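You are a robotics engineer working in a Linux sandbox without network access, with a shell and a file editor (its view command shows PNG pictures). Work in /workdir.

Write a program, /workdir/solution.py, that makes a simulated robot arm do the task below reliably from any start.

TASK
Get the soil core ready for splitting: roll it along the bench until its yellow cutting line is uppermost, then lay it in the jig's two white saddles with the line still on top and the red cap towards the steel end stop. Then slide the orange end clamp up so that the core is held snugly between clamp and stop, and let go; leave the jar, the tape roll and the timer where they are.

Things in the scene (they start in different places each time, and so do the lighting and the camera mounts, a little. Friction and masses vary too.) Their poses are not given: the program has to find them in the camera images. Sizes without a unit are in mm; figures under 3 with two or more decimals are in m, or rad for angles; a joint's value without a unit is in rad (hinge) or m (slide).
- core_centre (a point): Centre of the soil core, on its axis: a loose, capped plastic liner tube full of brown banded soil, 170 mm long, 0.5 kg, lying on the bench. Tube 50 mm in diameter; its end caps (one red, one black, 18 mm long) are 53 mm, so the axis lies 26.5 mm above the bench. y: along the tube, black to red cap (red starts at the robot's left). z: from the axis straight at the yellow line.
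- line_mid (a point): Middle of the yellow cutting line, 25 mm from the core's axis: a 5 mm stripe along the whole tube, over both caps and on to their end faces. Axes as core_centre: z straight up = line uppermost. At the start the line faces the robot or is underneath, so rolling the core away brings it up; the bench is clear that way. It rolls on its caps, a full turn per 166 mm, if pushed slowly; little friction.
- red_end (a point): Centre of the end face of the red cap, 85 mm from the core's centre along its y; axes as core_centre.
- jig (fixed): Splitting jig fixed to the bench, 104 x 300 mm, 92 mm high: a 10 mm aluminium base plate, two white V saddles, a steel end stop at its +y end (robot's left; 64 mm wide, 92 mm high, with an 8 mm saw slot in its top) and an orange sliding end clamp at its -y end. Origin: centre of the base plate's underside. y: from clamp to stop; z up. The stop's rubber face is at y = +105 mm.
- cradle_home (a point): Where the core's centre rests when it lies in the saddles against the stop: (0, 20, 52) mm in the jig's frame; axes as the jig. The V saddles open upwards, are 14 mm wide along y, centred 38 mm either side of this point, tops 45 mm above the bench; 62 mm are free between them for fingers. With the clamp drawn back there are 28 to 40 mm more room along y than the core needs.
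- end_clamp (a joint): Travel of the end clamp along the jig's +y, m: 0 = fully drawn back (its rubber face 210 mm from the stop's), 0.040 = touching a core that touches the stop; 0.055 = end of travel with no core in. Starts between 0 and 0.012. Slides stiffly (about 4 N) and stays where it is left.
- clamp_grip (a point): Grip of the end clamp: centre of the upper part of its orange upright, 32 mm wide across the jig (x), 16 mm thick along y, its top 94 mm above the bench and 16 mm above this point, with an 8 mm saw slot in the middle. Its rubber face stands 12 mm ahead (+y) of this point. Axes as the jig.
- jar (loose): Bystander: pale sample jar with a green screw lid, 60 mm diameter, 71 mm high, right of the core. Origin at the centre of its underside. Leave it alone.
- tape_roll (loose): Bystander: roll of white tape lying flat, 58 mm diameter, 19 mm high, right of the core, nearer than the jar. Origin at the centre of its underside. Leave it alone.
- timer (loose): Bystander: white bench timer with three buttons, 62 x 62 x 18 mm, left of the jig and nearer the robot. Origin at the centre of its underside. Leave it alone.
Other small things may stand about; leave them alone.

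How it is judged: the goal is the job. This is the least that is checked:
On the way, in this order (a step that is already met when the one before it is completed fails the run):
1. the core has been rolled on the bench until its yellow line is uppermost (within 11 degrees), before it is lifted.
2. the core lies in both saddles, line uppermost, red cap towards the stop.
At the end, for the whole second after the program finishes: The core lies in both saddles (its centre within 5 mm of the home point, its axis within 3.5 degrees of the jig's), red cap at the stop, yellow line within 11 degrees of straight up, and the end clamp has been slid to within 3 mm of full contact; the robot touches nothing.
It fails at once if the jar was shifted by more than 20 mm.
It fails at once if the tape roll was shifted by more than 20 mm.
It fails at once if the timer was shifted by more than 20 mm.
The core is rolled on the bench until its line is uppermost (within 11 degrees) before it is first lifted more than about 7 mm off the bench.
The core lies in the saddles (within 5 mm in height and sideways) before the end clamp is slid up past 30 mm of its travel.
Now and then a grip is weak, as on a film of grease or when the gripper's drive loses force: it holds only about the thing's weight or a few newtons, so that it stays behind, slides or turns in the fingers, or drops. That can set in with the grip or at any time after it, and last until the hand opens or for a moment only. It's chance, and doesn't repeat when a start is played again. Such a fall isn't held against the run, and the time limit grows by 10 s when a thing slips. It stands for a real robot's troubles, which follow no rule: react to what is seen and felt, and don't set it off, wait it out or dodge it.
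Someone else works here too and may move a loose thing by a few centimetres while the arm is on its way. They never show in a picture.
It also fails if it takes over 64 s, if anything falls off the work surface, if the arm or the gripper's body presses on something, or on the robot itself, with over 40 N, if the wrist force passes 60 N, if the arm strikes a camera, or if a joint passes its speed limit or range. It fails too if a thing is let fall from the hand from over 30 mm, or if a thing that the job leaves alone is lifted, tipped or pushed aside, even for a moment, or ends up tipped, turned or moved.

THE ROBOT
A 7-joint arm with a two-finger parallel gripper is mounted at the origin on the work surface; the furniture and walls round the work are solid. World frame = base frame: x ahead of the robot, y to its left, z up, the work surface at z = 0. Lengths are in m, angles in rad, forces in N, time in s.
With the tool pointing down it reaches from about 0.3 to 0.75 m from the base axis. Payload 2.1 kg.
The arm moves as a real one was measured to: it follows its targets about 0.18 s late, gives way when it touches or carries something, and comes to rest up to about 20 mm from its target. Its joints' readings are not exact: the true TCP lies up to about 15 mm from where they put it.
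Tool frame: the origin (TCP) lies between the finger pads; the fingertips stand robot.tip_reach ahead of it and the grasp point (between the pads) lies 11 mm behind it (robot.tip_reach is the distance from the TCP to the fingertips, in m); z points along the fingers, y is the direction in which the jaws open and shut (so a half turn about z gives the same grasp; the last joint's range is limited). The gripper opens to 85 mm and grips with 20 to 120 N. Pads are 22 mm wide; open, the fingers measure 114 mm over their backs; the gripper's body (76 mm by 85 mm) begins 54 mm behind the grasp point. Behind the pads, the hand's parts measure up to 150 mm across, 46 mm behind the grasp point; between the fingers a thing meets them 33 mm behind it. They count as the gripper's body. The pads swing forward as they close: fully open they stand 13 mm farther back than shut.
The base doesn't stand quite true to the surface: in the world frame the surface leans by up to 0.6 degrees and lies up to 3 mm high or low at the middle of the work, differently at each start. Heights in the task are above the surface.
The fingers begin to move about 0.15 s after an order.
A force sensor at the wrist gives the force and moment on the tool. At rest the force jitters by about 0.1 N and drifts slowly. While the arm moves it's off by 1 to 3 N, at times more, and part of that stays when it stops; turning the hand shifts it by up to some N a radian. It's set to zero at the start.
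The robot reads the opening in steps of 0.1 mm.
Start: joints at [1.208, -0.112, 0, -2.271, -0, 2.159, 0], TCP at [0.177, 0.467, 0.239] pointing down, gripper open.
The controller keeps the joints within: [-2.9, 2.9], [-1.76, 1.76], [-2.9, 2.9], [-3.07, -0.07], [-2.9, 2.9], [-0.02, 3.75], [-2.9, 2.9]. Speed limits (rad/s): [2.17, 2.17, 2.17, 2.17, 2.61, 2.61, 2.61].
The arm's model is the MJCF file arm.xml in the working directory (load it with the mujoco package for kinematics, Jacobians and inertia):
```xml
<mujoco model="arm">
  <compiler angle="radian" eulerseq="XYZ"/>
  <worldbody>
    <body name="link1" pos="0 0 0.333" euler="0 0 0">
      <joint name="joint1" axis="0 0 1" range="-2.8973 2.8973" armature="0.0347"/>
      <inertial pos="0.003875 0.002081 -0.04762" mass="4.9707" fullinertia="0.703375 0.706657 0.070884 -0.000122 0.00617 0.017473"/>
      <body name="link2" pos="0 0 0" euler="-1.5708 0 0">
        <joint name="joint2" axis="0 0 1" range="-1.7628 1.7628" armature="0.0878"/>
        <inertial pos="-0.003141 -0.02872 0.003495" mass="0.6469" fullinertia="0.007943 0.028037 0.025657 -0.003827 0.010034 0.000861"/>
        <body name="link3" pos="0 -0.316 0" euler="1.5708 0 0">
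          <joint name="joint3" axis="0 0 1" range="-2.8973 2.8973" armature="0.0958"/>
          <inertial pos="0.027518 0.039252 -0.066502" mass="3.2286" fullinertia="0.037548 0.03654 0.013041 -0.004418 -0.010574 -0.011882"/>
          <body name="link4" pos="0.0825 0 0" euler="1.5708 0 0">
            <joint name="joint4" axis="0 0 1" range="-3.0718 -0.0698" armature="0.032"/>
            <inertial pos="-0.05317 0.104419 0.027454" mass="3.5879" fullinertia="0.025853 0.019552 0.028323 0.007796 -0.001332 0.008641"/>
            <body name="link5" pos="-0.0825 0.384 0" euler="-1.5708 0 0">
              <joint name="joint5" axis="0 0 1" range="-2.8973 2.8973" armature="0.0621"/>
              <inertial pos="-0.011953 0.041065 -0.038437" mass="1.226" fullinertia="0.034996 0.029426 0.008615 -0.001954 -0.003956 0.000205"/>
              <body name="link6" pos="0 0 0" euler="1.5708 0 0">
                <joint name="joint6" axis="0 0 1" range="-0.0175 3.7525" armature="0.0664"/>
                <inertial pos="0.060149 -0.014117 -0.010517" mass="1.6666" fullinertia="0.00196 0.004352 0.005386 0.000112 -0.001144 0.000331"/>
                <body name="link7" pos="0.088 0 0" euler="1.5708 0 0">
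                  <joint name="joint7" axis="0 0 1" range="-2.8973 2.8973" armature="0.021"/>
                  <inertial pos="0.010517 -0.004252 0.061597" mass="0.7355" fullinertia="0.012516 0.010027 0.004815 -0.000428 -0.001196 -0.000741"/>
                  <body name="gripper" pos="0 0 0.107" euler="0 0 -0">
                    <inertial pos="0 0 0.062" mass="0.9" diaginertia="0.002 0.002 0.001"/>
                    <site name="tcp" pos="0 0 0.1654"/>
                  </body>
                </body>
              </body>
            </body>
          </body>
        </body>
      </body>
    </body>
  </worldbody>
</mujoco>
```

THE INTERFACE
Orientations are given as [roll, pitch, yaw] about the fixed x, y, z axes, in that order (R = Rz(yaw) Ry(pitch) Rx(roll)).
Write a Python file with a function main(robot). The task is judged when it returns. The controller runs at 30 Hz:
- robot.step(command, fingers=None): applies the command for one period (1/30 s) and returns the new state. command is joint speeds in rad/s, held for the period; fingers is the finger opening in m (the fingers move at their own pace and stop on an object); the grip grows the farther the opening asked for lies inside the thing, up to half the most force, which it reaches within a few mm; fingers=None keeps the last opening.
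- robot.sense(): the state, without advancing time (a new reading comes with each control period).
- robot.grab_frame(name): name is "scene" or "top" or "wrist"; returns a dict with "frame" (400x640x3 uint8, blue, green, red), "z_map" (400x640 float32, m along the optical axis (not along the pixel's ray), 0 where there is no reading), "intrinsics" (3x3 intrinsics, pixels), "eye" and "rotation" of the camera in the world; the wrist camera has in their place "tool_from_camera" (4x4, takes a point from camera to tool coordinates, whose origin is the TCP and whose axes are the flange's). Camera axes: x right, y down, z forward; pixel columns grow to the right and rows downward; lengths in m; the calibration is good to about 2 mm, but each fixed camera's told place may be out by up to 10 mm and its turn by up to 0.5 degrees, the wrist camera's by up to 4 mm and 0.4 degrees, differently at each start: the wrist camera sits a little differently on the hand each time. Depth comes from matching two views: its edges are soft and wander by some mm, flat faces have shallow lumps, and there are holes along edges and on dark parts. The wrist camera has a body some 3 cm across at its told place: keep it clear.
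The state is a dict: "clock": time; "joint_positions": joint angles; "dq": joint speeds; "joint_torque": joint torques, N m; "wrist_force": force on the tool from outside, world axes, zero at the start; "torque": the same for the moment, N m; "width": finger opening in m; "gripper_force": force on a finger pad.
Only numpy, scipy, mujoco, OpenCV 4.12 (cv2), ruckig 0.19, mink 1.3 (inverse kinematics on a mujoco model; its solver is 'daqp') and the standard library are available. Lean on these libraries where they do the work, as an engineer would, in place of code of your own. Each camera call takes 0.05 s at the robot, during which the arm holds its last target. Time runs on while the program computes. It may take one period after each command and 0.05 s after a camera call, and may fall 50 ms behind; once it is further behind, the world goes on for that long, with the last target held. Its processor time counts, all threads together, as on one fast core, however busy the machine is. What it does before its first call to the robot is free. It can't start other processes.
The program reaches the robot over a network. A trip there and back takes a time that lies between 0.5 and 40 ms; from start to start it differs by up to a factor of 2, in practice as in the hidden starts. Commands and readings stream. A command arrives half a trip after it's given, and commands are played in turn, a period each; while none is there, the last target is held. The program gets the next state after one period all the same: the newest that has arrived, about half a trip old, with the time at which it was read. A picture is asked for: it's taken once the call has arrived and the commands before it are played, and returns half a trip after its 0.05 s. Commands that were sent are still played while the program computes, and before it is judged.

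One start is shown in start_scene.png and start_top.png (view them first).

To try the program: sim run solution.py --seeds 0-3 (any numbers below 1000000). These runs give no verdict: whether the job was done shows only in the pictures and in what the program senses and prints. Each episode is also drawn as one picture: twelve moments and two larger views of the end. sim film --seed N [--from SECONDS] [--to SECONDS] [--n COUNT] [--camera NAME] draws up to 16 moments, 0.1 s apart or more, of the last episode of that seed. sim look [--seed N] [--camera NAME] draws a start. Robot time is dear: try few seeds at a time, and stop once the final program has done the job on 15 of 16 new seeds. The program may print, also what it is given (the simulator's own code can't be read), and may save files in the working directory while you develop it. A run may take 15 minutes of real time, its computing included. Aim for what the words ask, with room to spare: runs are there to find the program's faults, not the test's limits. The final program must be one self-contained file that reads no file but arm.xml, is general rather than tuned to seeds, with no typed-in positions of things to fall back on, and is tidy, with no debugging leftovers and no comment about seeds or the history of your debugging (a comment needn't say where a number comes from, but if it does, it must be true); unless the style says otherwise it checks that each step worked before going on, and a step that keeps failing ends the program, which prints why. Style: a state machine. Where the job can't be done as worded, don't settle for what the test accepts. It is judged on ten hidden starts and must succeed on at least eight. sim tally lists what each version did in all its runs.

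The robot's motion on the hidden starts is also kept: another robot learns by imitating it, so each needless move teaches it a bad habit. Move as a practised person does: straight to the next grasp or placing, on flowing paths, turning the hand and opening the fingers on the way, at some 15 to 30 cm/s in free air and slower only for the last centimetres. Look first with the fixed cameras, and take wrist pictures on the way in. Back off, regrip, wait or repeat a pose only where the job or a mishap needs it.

View /workdir/start_scene.png

View /workdir/start_top.png

```bash
cd /workdir; ls -la; sim --help; sim run --help; sim film --help; sim look --help; nproc; python -V
```

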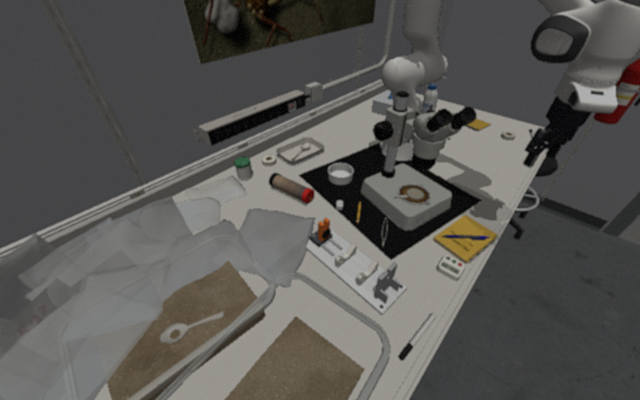

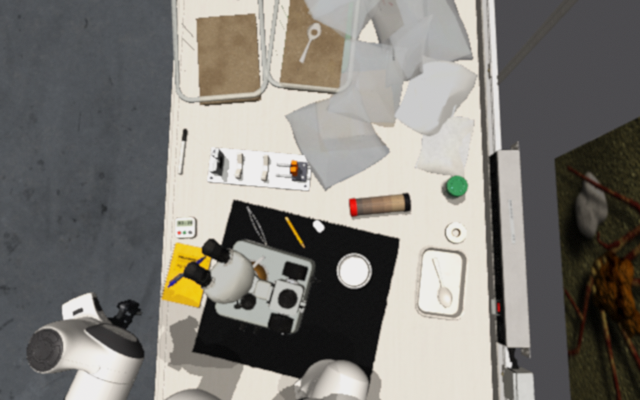

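```text
total 684
drwxr-xr-x  3 agent agent   4096 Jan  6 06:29 .
drwxr-xr-x 23 root  root    4096 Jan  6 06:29 ..
-rw-r--r--  1 agent agent   2535 Jan  1  1970 arm.xml
drwxr-xr-x  2 agent agent   4096 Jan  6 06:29 pics
-rw-r--r--  1 agent agent 375620 Jan  1  1970 start_scene.png
-rw-r--r--  1 agent agent 304944 Jan  1  1970 start_top.png
usage: sim [-h] {run,look,film,tally} ...

positional arguments:
  {run,look,film,tally}

options:
  -h, --help            show this help message and exit
usage: sim run [-h] [--seeds SEEDS] [--film] program

positional arguments:
  program

options:
  -h, --help     show this help message and exit
  --seeds SEEDS
  --film
usage: sim film [-h] [--seed SEED] [--from START] [--to STOP] [--n N]
                [--camera CAMERA]

options:
  -h, --help       show this help message and exit
  --seed SEED
  --from START
  --to STOP
  --n N
  --camera CAMERA
usage: sim look [-h] [--seed SEED] [--camera CAMERA]

options:
  -h, --help       show this help message and exit
  --seed SEED
  --camera CAMERA
4
Python 3.13.15
```

```bash
cd /workdir; mkdir -p dev; cat > dev/cap.py <<'E'
import numpy as np, pickle, time, os
def main(robot):
    d={n:robot.grab_frame(n) for n in ("scene","top","wrist")}
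    d['state']=robot.sense(); d['tip']=robot.tip_reach
    print(d['state'], robot.tip_reach, [a for a in dir(robot) if not a.startswith('_')])
    for n in ("scene","top","wrist"):
        print(n,{k:v for k,v in d[n].items() if k not in('frame','z_map')})
    i=0
    while os.path.exists(f'/workdir/dev/cap{i}.pkl'): i+=1
    pickle.dump(d,open(f'/workdir/dev/cap{i}.pkl','wb'))
E
time sim run dev/cap.py --seeds 0-5; ls dev pics
```

```text
seed 0: ran (1.45 s)
  peaks (forces smoothed over 0.04 s; joint_speed as a share of its limit): {'wrist_N': 0.04, 'joint_speed': 0.0}
  printed:
    {'clock': 0.15, 'joint_positions': array([ 1.20800193e+00, -1.06760552e-01,  5.45180795e-08, -2.27108528e+00,
           -1.25424808e-06,  2.15912869e+00,  2.78491114e-06]), 'dq': array([ 1.89167990e-03,  5.85712174e-05, -1.46276080e-03,  3.76363893e-03,
            8.37527998e-05,  2.81270956e-03,  1.21660634e-03]), 'joint_torque': array([ -0.05955416, -27.15669536,  -0.13740162,  22.87104747,
             0.56271151,   2.65735293,   0.06458527]), 'wrist_force': array([ 0.01592754,  0.05976522, -0.03659816]), 'torque': array([ 0.00217868, -0.00069546,  0.00260682]), 'gripper_force': 0.0, 'width': 0.08538699999999999} 0.008 ['MotionError', 'grab_frame', 'sense', 'step', 'tip_reach']
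    scene {'intrinsics': array([[280.21845259,   0.        , 320.09636935],
           [  0.        , 280.21845259, 199.01212896],
           [  0.        ,   0.        ,   1.        ]]), 'eye': array([1.02761614, 0.4602549 , 0.62809233]), 'rotation': array([-2.23941403,  0.0074854 ,  2.26666692])}
    top {'intrinsics': array([[484.61277986,   0.        , 317.00036367],
           [  0.        , 484.61277986, 195.88673945],
           [  0.        ,   0.        ,   1.        ]]), 'eye': array([0.32411803, 0.03622191, 1.37745065]), 'rotation': array([-2.98207425,  0.00367987, -1.57102577])}
    wrist {'intrinsics': array([[315.95524531,   0.        , 314.72509138],
           [  0.        , 315.95524531, 209.9209321 ],
           [  0.        ,   0.        ,   1.        ]]), 'tool_from_camera': array([[-3.90493710e-04,  9.44631879e-01,  3.28131772e-01,
            -8.50024597e-02],
           [-9.99999875e-01, -4.71259960e-04,  1.66620623e-04,
            -1.29935307e-02],
           [ 3.12030518e-04, -3.28131666e-01,  9.44631945e-01,
            -1.35525133e-01],
           [ 0.00000000e+00,  0.00000000e+00,  0.00000000e+00,
             1.00000000e+00]])}
seed 1: ran (1.46 s)
  peaks (forces smoothed over 0.04 s; joint_speed as a share of its limit): {'wrist_N': 0.03, 'joint_speed': 0.0}
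  printed:
    {'clock': 0.1583, 'joint_positions': array([ 1.20800201e+00, -1.06765268e-01, -3.83288700e-06, -2.27107880e+00,
            3.57524530e-06,  2.15913627e+00, -1.38354072e-06]), 'dq': array([ 7.41597530e-05,  1.78948109e-03,  1.91236174e-03,  5.12501809e-04,
           -1.72553969e-03,  2.15179811e-03,  2.17655547e-04]), 'joint_torque': array([-2.25222799e-01, -2.69703507e+01, -3.10457036e-01,  2.28850996e+01,
            6.31404844e-01,  2.61681185e+00,  7.47526444e-03]), 'wrist_force': array([-0.0381572 ,  0.11948444,  0.0706718 ]), 'torque': array([ 0.00549237, -0.00728992, -0.00137594]), 'gripper_force': 0.0, 'width': 0.08538699999999999} 0.008 ['MotionError', 'grab_frame', 'sense', 'step', 'tip_reach']
    scene {'intrinsics': array([[280.21845259,   0.        , 320.09636935],
           [  0.        , 280.21845259, 199.01212896],
           [  0.        ,   0.        ,   1.        ]]), 'eye': array([1.05053831, 0.4836371 , 0.617164  ]), 'rotation': array([-2.2622083 , -0.00634599,  2.30092635])}
    top {'intrinsics': array([[484.61277986,   0.        , 317.00036367],
           [  0.        , 484.61277986, 195.88673945],
           [  0.        ,   0.        ,   1.        ]]), 'eye': array([0.33003305, 0.03545673, 1.36849491]), 'rotation': array([-3.01433438e+00, -2.16962244e-03, -1.58978251e+00])}
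    wrist {'intrinsics': array([[315.95524531,   0.        , 314.72509138],
           [  0.        , 315.95524531, 209.9209321 ],
           [  0.        ,   0.        ,   1.        ]]), 'tool_from_camera': array([[-3.90493710e-04,  9.44631879e-01,  3.28131772e-01,
            -8.50024700e-02],
           [-9.99999875e-01, -4.71259960e-04,  1.66620623e-04,
            -1.29973142e-02],
           [ 3.12030518e-04, -3.28131666e-01,  9.44631945e-01,
            -1.35529880e-01],
           [ 0.00000000e+00,  0.00000000e+00,  0.00000000e+00,
             1.00000000e+00]])}
seed 2: ran (1.46 s)
  peaks (forces smoothed over 0.04 s; joint_speed as a share of its limit): {'wrist_N': 0.03, 'joint_speed': 0.0}
  printed:
    {'clock': 0.1583, 'joint_positions': array([ 1.20800179e+00, -1.06764088e-01,  5.96266333e-07, -2.27108630e+00,
            1.48209917e-07,  2.15912462e+00, -2.08161129e-06]), 'dq': array([-0.00106041, -0.00304017,  0.00011072,  0.00214146,  0.00202028,
           -0.00161644, -0.00184369]), 'joint_torque': array([-2.22256865e-02, -2.72180787e+01, -1.14028166e-01,  2.28348921e+01,
            5.34299628e-01,  2.62673559e+00,  3.44931514e-02]), 'wrist_force': array([-0.10470475,  0.0764288 , -0.00753194]), 'torque': array([ 0.01141786, -0.00135396,  0.0043342 ]), 'gripper_force': 0.0, 'width': 0.08538699999999999} 0.008 ['MotionError', 'grab_frame', 'sense', 'step', 'tip_reach']
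    scene {'intrinsics': array([[280.21845259,   0.        , 320.09636935],
           [  0.        , 280.21845259, 199.01212896],
           [  0.        ,   0.        ,   1.        ]]), 'eye': array([1.02045214, 0.46230142, 0.63103275]), 'rotation': array([-2.26982097, -0.01420408,  2.3059359 ])}
    top {'intrinsics': array([[484.61277986,   0.        , 317.00036367],
           [  0.        , 484.61277986, 195.88673945],
           [  0.        ,   0.        ,   1.        ]]), 'eye': array([0.30602441, 0.01555798, 1.39933209]), 'rotation': array([-2.98277582,  0.01542314, -1.60053171])}
    wrist {'intrinsics': array([[315.95524531,   0.        , 314.72509138],
           [  0.        , 315.95524531, 209.9209321 ],
           [  0.        ,   0.        ,   1.        ]]), 'tool_from_camera': array([[-3.90493710e-04,  9.44631879e-01,  3.28131772e-01,
            -8.49990115e-02],
           [-9.99999875e-01, -4.71259960e-04,  1.66620623e-04,
            -1.30010053e-02],
           [ 3.12030518e-04, -3.28131666e-01,  9.44631945e-01,
            -1.35535282e-01],
           [ 0.00000000e+00,  0.00000000e+00,  0.00000000e+00,
             1.00000000e+00]])}
seed 3: ran (1.46 s)
  peaks (forces smoothed over 0.04 s; joint_speed as a share of its limit): {'wrist_N': 0.04, 'joint_speed': 0.0}
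  printed:
    {'clock': 0.1583, 'joint_positions': array([ 1.20799903e+00, -1.06765234e-01, -1.20466327e-06, -2.27108872e+00,
           -2.61172957e-06,  2.15912927e+00,  8.18196057e-07]), 'dq': array([ 2.86438912e-04,  1.69846378e-03,  2.46131964e-03,  1.94505890e-03,
           -1.90447999e-03,  5.59271425e-05,  4.62891993e-04]), 'joint_torque': array([ 1.69704650e-01, -2.72097133e+01,  9.23062010e-02,  2.28082966e+01,
            5.48467213e-01,  2.49283455e+00,  2.25490395e-02]), 'wrist_force': array([-0.06995978,  0.07801401,  0.06661137]), 'torque': array([-0.0006141 , -0.0085094 ,  0.00265642]), 'gripper_force': 0.0, 'width': 0.08538699999999999} 0.008 ['MotionError', 'grab_frame', 'sense', 'step', 'tip_reach']
    scene {'intrinsics': array([[280.21845259,   0.        , 320.09636935],
           [  0.        , 280.21845259, 199.01212896],
           [  0.        ,   0.        ,   1.        ]]), 'eye': array([1.02612476, 0.47742278, 0.63625397]), 'rotation': array([-2.26200752, -0.00890552,  2.2895292 ])}
    top {'intrinsics': array([[484.61277986,   0.        , 317.00036367],
           [  0.        , 484.61277986, 195.88673945],
           [  0.        ,   0.        ,   1.        ]]), 'eye': array([0.30945146, 0.02108499, 1.39001616]), 'rotation': array([-2.9890584 ,  0.00522761, -1.58299527])}
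    wrist {'intrinsics': array([[315.95524531,   0.        , 314.72509138],
           [  0.        , 315.95524531, 209.9209321 ],
           [  0.        ,   0.        ,   1.        ]]), 'tool_from_camera': array([[-3.90493710e-04,  9.44631879e-01,  3.28131772e-01,
            -8.50001799e-02],
           [-9.99999875e-01, -4.71259960e-04,  1.66620623e-04,
            -1.29956085e-02],
           [ 3.12030518e-04, -3.28131666e-01,  9.44631945e-01,
            -1.35528283e-01],
           [ 0.00000000e+00,  0.00000000e+00,  0.00000000e+00,
             1.00000000e+00]])}
seed 4: ran (1.46 s)
  peaks (forces smoothed over 0.04 s; joint_speed as a share of its limit): {'wrist_N': 0.06, 'joint_speed': 0.0}
  printed:
    {'clock': 0.1583, 'joint_positions': array([ 1.20800275e+00, -1.06759628e-01,  3.67722007e-06, -2.27108260e+00,
            4.69786331e-06,  2.15913113e+00, -1.86758592e-06]), 'dq': array([ 0.00325348,  0.00091316, -0.00057142,  0.00142958,  0.00345545,
           -0.0016961 , -0.00161221]), 'joint_torque': array([ -0.07194251, -26.93231772,  -0.29759963,  22.85391069,
             0.70085245,   2.56051801,   0.0387242 ]), 'wrist_force': array([-0.02103634, -0.14035716,  0.03748573]), 'torque': array([-0.00792334,  0.00152331,  0.00114489]), 'gripper_force': 0.0, 'width': 0.08538699999999999} 0.008 ['MotionError', 'grab_frame', 'sense', 'step', 'tip_reach']
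    scene {'intrinsics': array([[280.21845259,   0.        , 320.09636935],
           [  0.        , 280.21845259, 199.01212896],
           [  0.        ,   0.        ,   1.        ]]), 'eye': array([1.0422841 , 0.48998732, 0.64626763]), 'rotation': array([-2.25949896, -0.0095603 ,  2.32080442])}
    top {'intrinsics': array([[484.61277986,   0.        , 317.00036367],
           [  0.        , 484.61277986, 195.88673945],
           [  0.        ,   0.        ,   1.        ]]), 'eye': array([0.32972782, 0.03473929, 1.36597062]), 'rotation': array([-2.98560901, -0.00520581, -1.60601884])}
    wrist {'intrinsics': array([[315.95524531,   0.        , 314.72509138],
           [  0.        , 315.95524531, 209.9209321 ],
           [  0.        ,   0.        ,   1.        ]]), 'tool_from_camera': array([[-3.90493710e-04,  9.44631879e-01,  3.28131772e-01,
            -8.50042832e-02],
           [-9.99999875e-01, -4.71259960e-04,  1.66620623e-04,
            -1.29977750e-02],
           [ 3.12030518e-04, -3.28131666e-01,  9.44631945e-01,
            -1.35530026e-01],
           [ 0.00000000e+00,  0.00000000e+00,  0.00000000e+00,
             1.00000000e+00]])}
seed 5: ran (1.46 s)
  peaks (forces smoothed over 0.04 s; joint_speed as a share of its limit): {'wrist_N': 0.03, 'joint_speed': 0.0}
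  printed:
    {'clock': 0.1583, 'joint_positions': array([ 1.20799839e+00, -1.06756075e-01, -3.09742473e-06, -2.27108651e+00,
           -2.58049926e-07,  2.15912470e+00,  6.61322048e-07]), 'dq': array([ 7.09100465e-06, -3.35305676e-03, -6.59416233e-05, -1.50068616e-04,
            1.18904861e-04,  9.62933130e-04,  1.06500809e-03]), 'joint_torque': array([-7.31855152e-02, -2.72833276e+01, -1.50475107e-01,  2.28253524e+01,
            5.41776912e-01,  2.55365296e+00,  8.58388710e-03]), 'wrist_force': array([-0.04029927,  0.02747284, -0.01271642]), 'torque': array([-0.00346546,  0.00396651,  0.01271571]), 'gripper_force': 0.0, 'width': 0.08538699999999999} 0.008 ['MotionError', 'grab_frame', 'sense', 'step', 'tip_reach']
    scene {'intrinsics': array([[280.21845259,   0.        , 320.09636935],
           [  0.        , 280.21845259, 199.01212896],
           [  0.        ,   0.        ,   1.        ]]), 'eye': array([1.03643322, 0.48857056, 0.62571197]), 'rotation': array([-2.24000968,  0.00532651,  2.31526918])}
    top {'intrinsics': array([[484.61277986,   0.        , 317.00036367],
           [  0.        , 484.61277986, 195.88673945],
           [  0.        ,   0.        ,   1.        ]]), 'eye': array([0.29765396, 0.0198269 , 1.39221099]), 'rotation': array([-2.97386116,  0.00764029, -1.59317288])}
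    wrist {'intrinsics': array([[315.95524531,   0.        , 314.72509138],
           [  0.        , 315.95524531, 209.9209321 ],
           [  0.        ,   0.        ,   1.        ]]), 'tool_from_camera': array([[-3.90493710e-04,  9.44631879e-01,  3.28131772e-01,
            -8.49985826e-02],
           [-9.99999875e-01, -4.71259960e-04,  1.66620623e-04,
            -1.29985111e-02],
           [ 3.12030518e-04, -3.28131666e-01,  9.44631945e-01,
            -1.35532282e-01],
           [ 0.00000000e+00,  0.00000000e+00,  0.00000000e+00,
             1.00000000e+00]])}
6 run
dev:
cap.py
cap0.pkl
cap1.pkl
cap2.pkl
cap3.pkl
cap4.pkl
cap5.pkl

pics:

real	0m11.062s
user	0m0.018s
sys	0m0.004s
```

```bash
cd /workdir; cat > dev/view.py <<'E'
import numpy as np, pickle, cv2
from scipy.spatial.transform import Rotation as Ro
def cloud(f):
    z=f['z_map'];K=f['intrinsics'];v,u=np.mgrid[:400,:640]
    P=np.stack([(u-K[0,2])/K[0,0]*z,(v-K[1,2])/K[1,1]*z,z],-1)
    return P@Ro.from_euler('xyz',f['rotation']).as_matrix().T+f['eye']
if __name__=='__main__':
  T=[];S=[];H=[]
  for i in range(6):
    d=pickle.load(open(f'dev/cap{i}.pkl','rb'))
    T.append(cv2.resize(d['top']['frame'][110:330,160:500],None,fx=2,fy=2,interpolation=cv2.INTER_CUBIC))
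    S.append(cv2.resize(d['scene']['frame'][110:330,180:520],None,fx=2,fy=2,interpolation=cv2.INTER_CUBIC))
    P=cloud(d['top']); h=P[...,2]; im=cv2.applyColorMap(np.clip((h+.02)/.16*255,0,255).astype('u1'),cv2.COLORMAP_TURBO); im[d['top']['z_map']==0]=0
    H.append(cv2.resize(im[110:330,160:500],None,fx=2,fy=2,interpolation=0))
    for cam in('top','scene'):
      P=cloud(d[cam]); ok=d[cam]['z_map']>0
      m=ok&(P[...,0]>.15)&(P[...,0]<.8)&(abs(P[...,1])<.35)&(P[...,2]>.11)&(P[...,2]<.6)
      for lo in (.11,.2,.25,.3):
        Q=P[m&(P[...,2]>lo)&(P[...,1]>-.25)]
        if len(Q):print(i,cam,lo,Q.min(0).round(3),Q.max(0).round(3))
  g=lambda L:np.vstack([np.hstack(L[i:i+2]) for i in(0,2,4)])
  cv2.imwrite('dev/T.png',g(T));cv2.imwrite('dev/S.png',g(S));cv2.imwrite('dev/H.png',g(H))
E
python dev/view.py
```

View /workdir/dev/T.png

View /workdir/dev/S.png

View /workdir/dev/H.png

```text
0 top 0.11 [0.15  0.052 0.11 ] [0.8  0.35 0.55]
0 top 0.2 [0.15  0.052 0.2  ] [0.398 0.35  0.55 ]
0 top 0.25 [0.15  0.053 0.25 ] [0.389 0.35  0.55 ]
0 top 0.3 [0.15  0.062 0.3  ] [0.389 0.35  0.55 ]
0 scene 0.11 [ 0.15  -0.043  0.11 ] [0.8   0.35  0.527]
0 scene 0.2 [0.152 0.041 0.2  ] [0.375 0.35  0.527]
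0 scene 0.25 [0.152 0.046 0.25 ] [0.375 0.35  0.527]
0 scene 0.3 [0.152 0.061 0.3  ] [0.375 0.35  0.527]
1 top 0.11 [0.15  0.044 0.11 ] [0.8   0.35  0.553]
1 top 0.2 [0.15  0.044 0.201] [0.381 0.35  0.553]
1 top 0.25 [0.15  0.045 0.25 ] [0.381 0.35  0.553]
1 top 0.3 [0.15  0.056 0.3  ] [0.381 0.35  0.553]
1 scene 0.11 [0.15  0.003 0.11 ] [0.8   0.35  0.529]
1 scene 0.2 [0.151 0.003 0.2  ] [0.38  0.35  0.529]
1 scene 0.25 [0.151 0.047 0.25 ] [0.38  0.35  0.529]
1 scene 0.3 [0.151 0.057 0.3  ] [0.38  0.35  0.529]
2 top 0.11 [0.15  0.052 0.111] [0.8   0.35  0.551]
2 top 0.2 [0.15  0.052 0.201] [0.391 0.35  0.551]
2 top 0.25 [0.15  0.052 0.25 ] [0.39  0.35  0.551]
2 top 0.3 [0.15  0.062 0.3  ] [0.39  0.35  0.551]
2 scene 0.11 [ 0.15  -0.023  0.11 ] [0.799 0.35  0.548]
2 scene 0.2 [ 0.15  -0.019  0.2  ] [0.376 0.35  0.548]
2 scene 0.25 [0.15  0.039 0.25 ] [0.376 0.35  0.548]
2 scene 0.3 [0.15  0.054 0.3  ] [0.376 0.35  0.548]
3 top 0.11 [0.15  0.062 0.11 ] [0.8   0.35  0.536]
3 top 0.2 [0.15  0.062 0.201] [0.38  0.35  0.536]
3 top 0.25 [0.15  0.063 0.25 ] [0.38  0.35  0.536]
3 top 0.3 [0.15  0.073 0.3  ] [0.38  0.35  0.536]
3 scene 0.11 [ 0.151 -0.022  0.111] [0.8   0.35  0.532]
3 scene 0.2 [ 0.154 -0.014  0.2  ] [0.387 0.35  0.532]
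3 scene 0.25 [0.154 0.009 0.25 ] [0.387 0.35  0.532]
3 scene 0.3 [0.156 0.06  0.3  ] [0.387 0.35  0.532]
4 top 0.11 [0.15  0.059 0.11 ] [0.799 0.35  0.536]
4 top 0.2 [0.15  0.059 0.203] [0.386 0.35  0.536]
4 top 0.25 [0.15  0.061 0.25 ] [0.379 0.35  0.536]
4 top 0.3 [0.15  0.068 0.3  ] [0.379 0.35  0.536]
4 scene 0.11 [0.15  0.016 0.11 ] [0.8   0.35  0.547]
4 scene 0.2 [0.15  0.025 0.2  ] [0.381 0.35  0.547]
4 scene 0.25 [0.15  0.025 0.25 ] [0.381 0.35  0.547]
4 scene 0.3 [0.15  0.025 0.3  ] [0.381 0.35  0.547]
5 top 0.11 [0.15 0.05 0.11] [0.8   0.35  0.543]
5 top 0.2 [0.15  0.05  0.201] [0.385 0.35  0.543]
5 top 0.25 [0.15  0.051 0.25 ] [0.385 0.35  0.543]
5 top 0.3 [0.15  0.064 0.3  ] [0.385 0.35  0.543]
5 scene 0.11 [0.15  0.022 0.11 ] [0.8   0.35  0.542]
5 scene 0.2 [0.15  0.022 0.2  ] [0.384 0.35  0.542]
5 scene 0.25 [0.15  0.022 0.25 ] [0.384 0.35  0.542]
5 scene 0.3 [0.15  0.022 0.3  ] [0.384 0.35  0.542]
```

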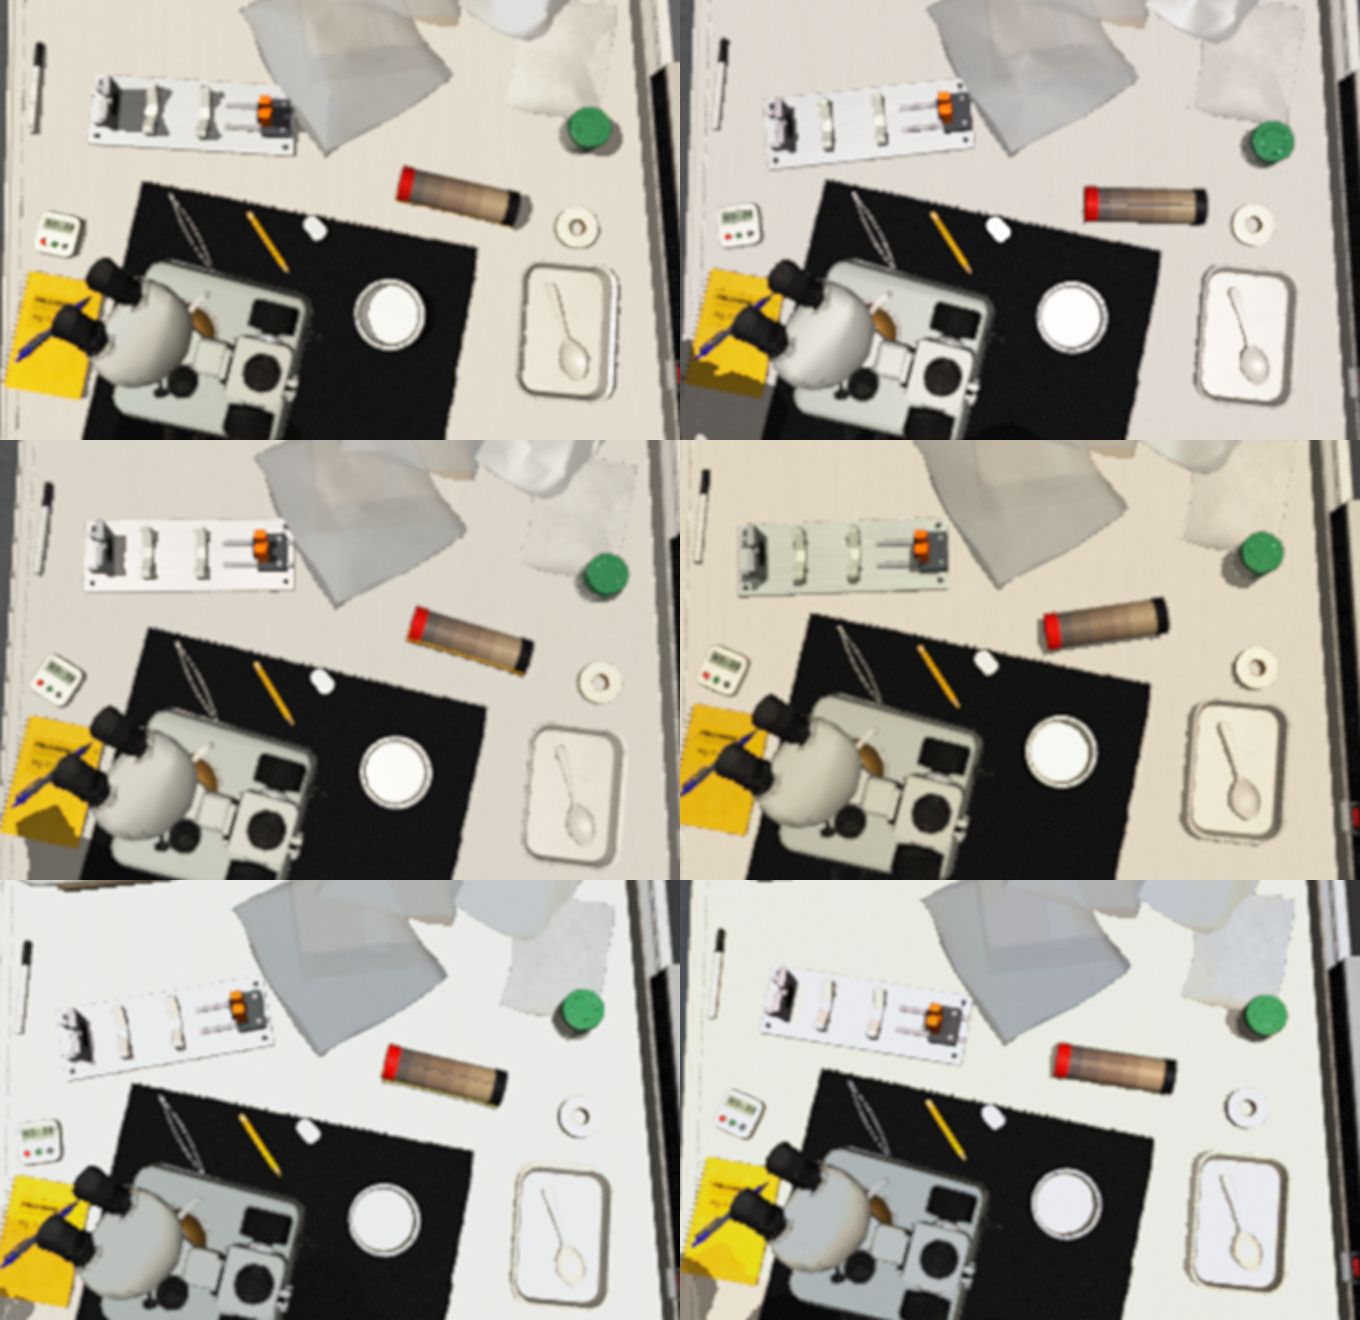

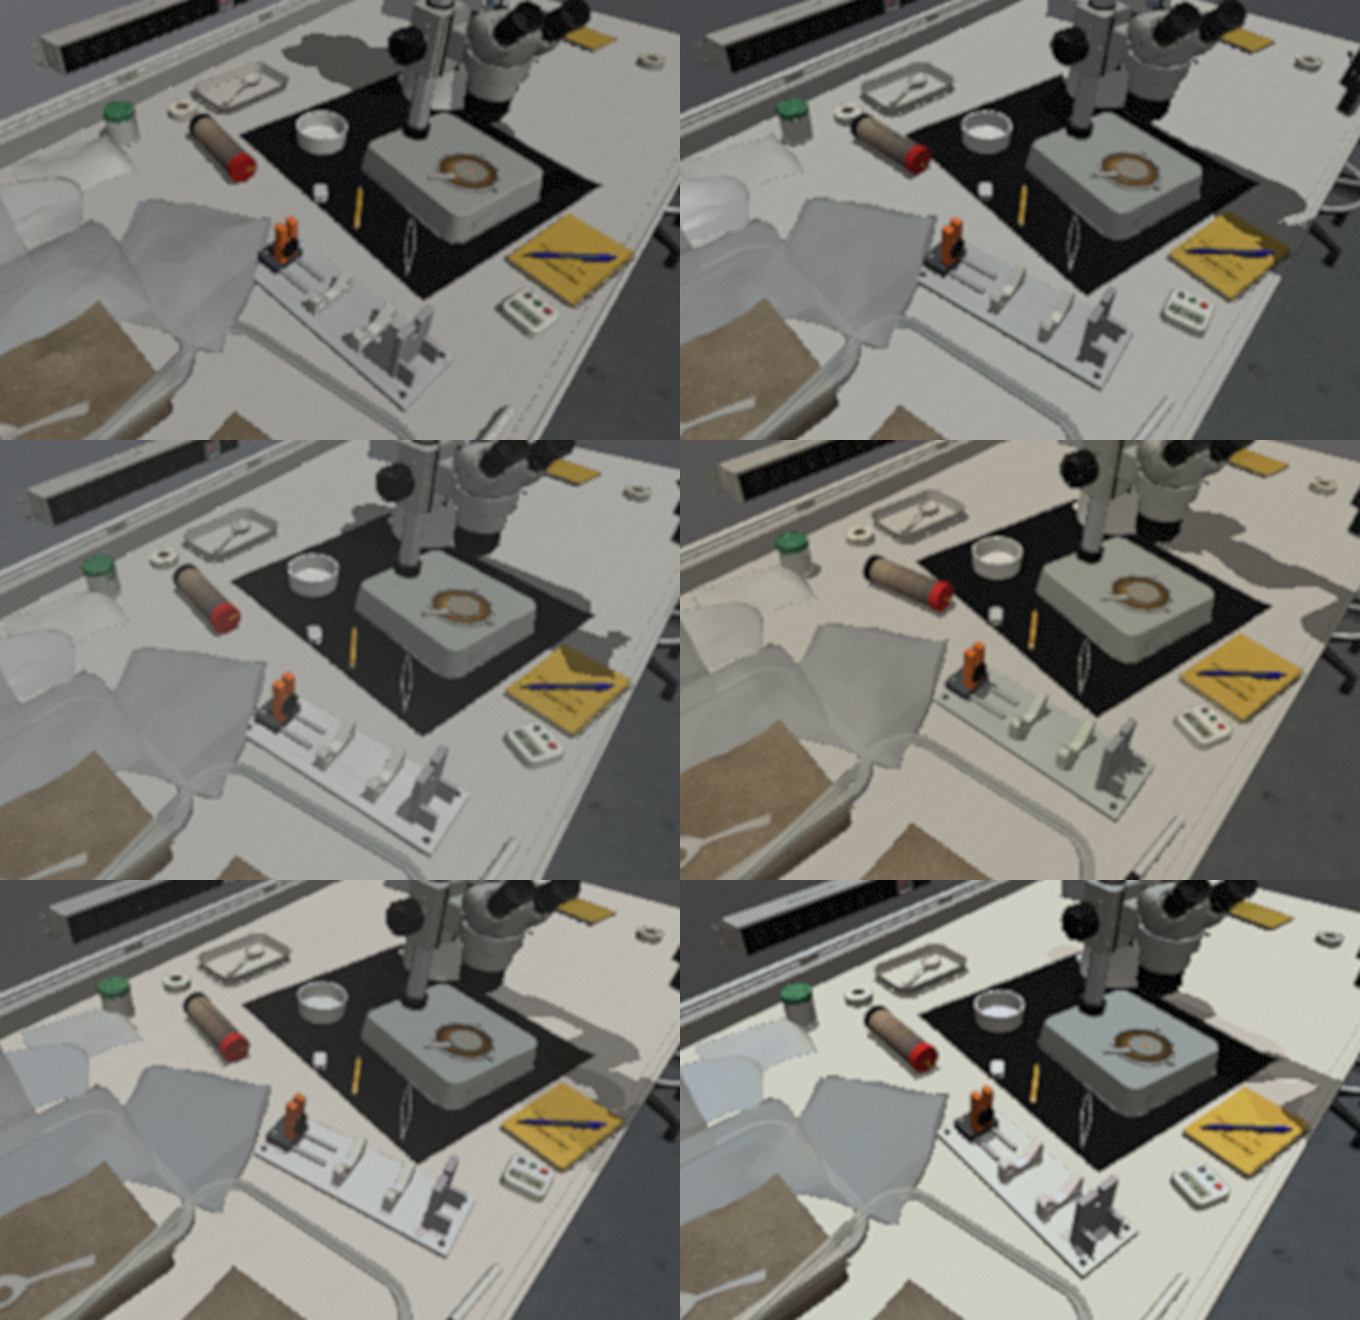

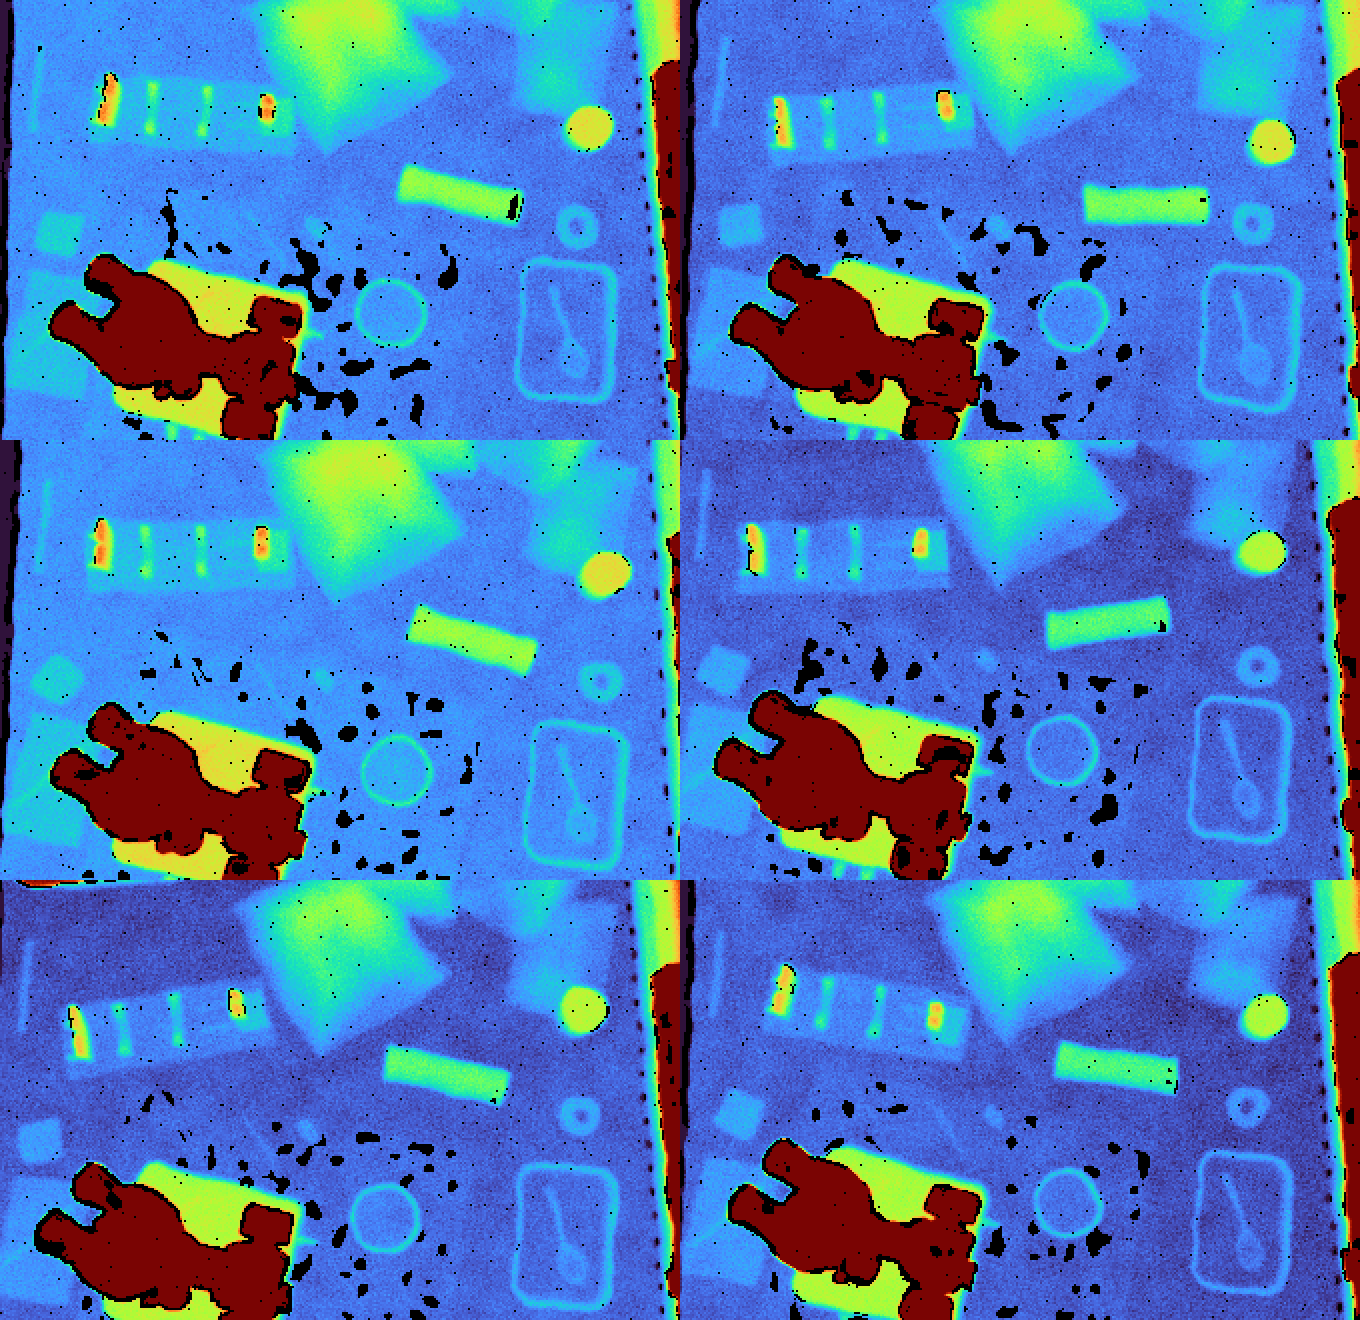

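```bash
cd /workdir; cat > dev/map.py <<'E'
import numpy as np, pickle, cv2,sys
sys.path.insert(0,'dev')
from view import cloud
d=pickle.load(open('dev/cap1.pkl','rb'))
s=800
H=np.full((800,900),-1.);C=np.zeros((800,900,3),'u1')
for cam in('scene','top'):
    P=cloud(d[cam]).reshape(-1,3);c=d[cam]['frame'].reshape(-1,3);ok=d[cam]['z_map'].ravel()>0
    P=P[ok];c=c[ok];o=np.argsort(P[:,2]);P=P[o];c=c[o]
    r=((.9-P[:,0])*s).astype(int);q=((.6-P[:,1])*s).astype(int)
    for a in range(3):
      for b in range(3):
        m=(r>=0)&(r<797)&(q>=0)&(q<897)
        H[r[m]+a,q[m]+b]=np.maximum(H[r[m]+a,q[m]+b],P[m,2]);C[r[m]+a,q[m]+b]=c[m]
im=cv2.applyColorMap(np.clip(H/.45*255,0,255).astype('u1'),cv2.COLORMAP_TURBO)
for I in(im,C):
  for x in np.arange(0,.9,.1): cv2.line(I,(0,int((.9-x)*s)),(900,int((.9-x)*s)),(255,255,255));cv2.putText(I,f'{x:.1f}',(0,int((.9-x)*s)),0,.5,(0,0,255))
  for y in np.arange(-.5,.6,.1): cv2.line(I,(int((.6-y)*s),0),(int((.6-y)*s),800),(255,255,255));cv2.putText(I,f'{y:.1f}',(int((.6-y)*s),15),0,.5,(0,0,255))
cv2.imwrite('dev/M.png',np.hstack([im,C]))
P=cloud(d['top']);ok=d['top']['z_map']>0
for x in np.arange(.2,.44,.02):
    print(f'{x:.2f}',' '.join('%3d'%(max([0]+list(P[ok&(abs(P[...,0]-x)<.01)&(abs(P[...,1]-y)<.01)][:,2]))*1000) for y in np.arange(.36,-.04,-.02)))
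E
python dev/map.py
```

View /workdir/dev/M.png

```text
0.20 545 531  12  55  67  69  82  94  94  78  71 106 284 284 278 203  16   5   7   6
0.22  14   8  21  61 102 117  87 108 269 304 300 115 282 303 306 304 203   6   8   7
0.24  16  24  47   0   0   0 335 333 324 328 329 280 306 354 355 351 240   8  11   8
0.26  33  39   0   0 306 339 343 339 336 324 307 293 312 353 357 350  27   6   7  11
0.28  58   0   0 316 357 359 347 344 340 335 316 294 309 316 313 305  78  36  10  10
0.30   0   0 312 361 377 368 348 342 343 339 332  92 249 274 282 284 265  28   7   6
0.32   0 221 291 352 376 372 343 344 344 343 332  68  94 273 284 282 273  16   9   7
0.34  59  57  31  60 169 364 379 364 344 341 327  70  91 246 263  88  73  10   8   7
0.36  22  64   0   0 306 358 378 369 335  72  70  69  72  66  48  24   9   8   6   7
0.38  16  38 112 198 296 352 362  71  69  67  63  48  21  12  11  12  11   8   6   5
0.40   5  52  47  21  10  35  59  62  29  10   9  10   8  10  14  16   9   5   9   8
0.42  19   7   8   8   8   7   7   7   7   7  11  11   9  12  16  12  13  18  19  13
```

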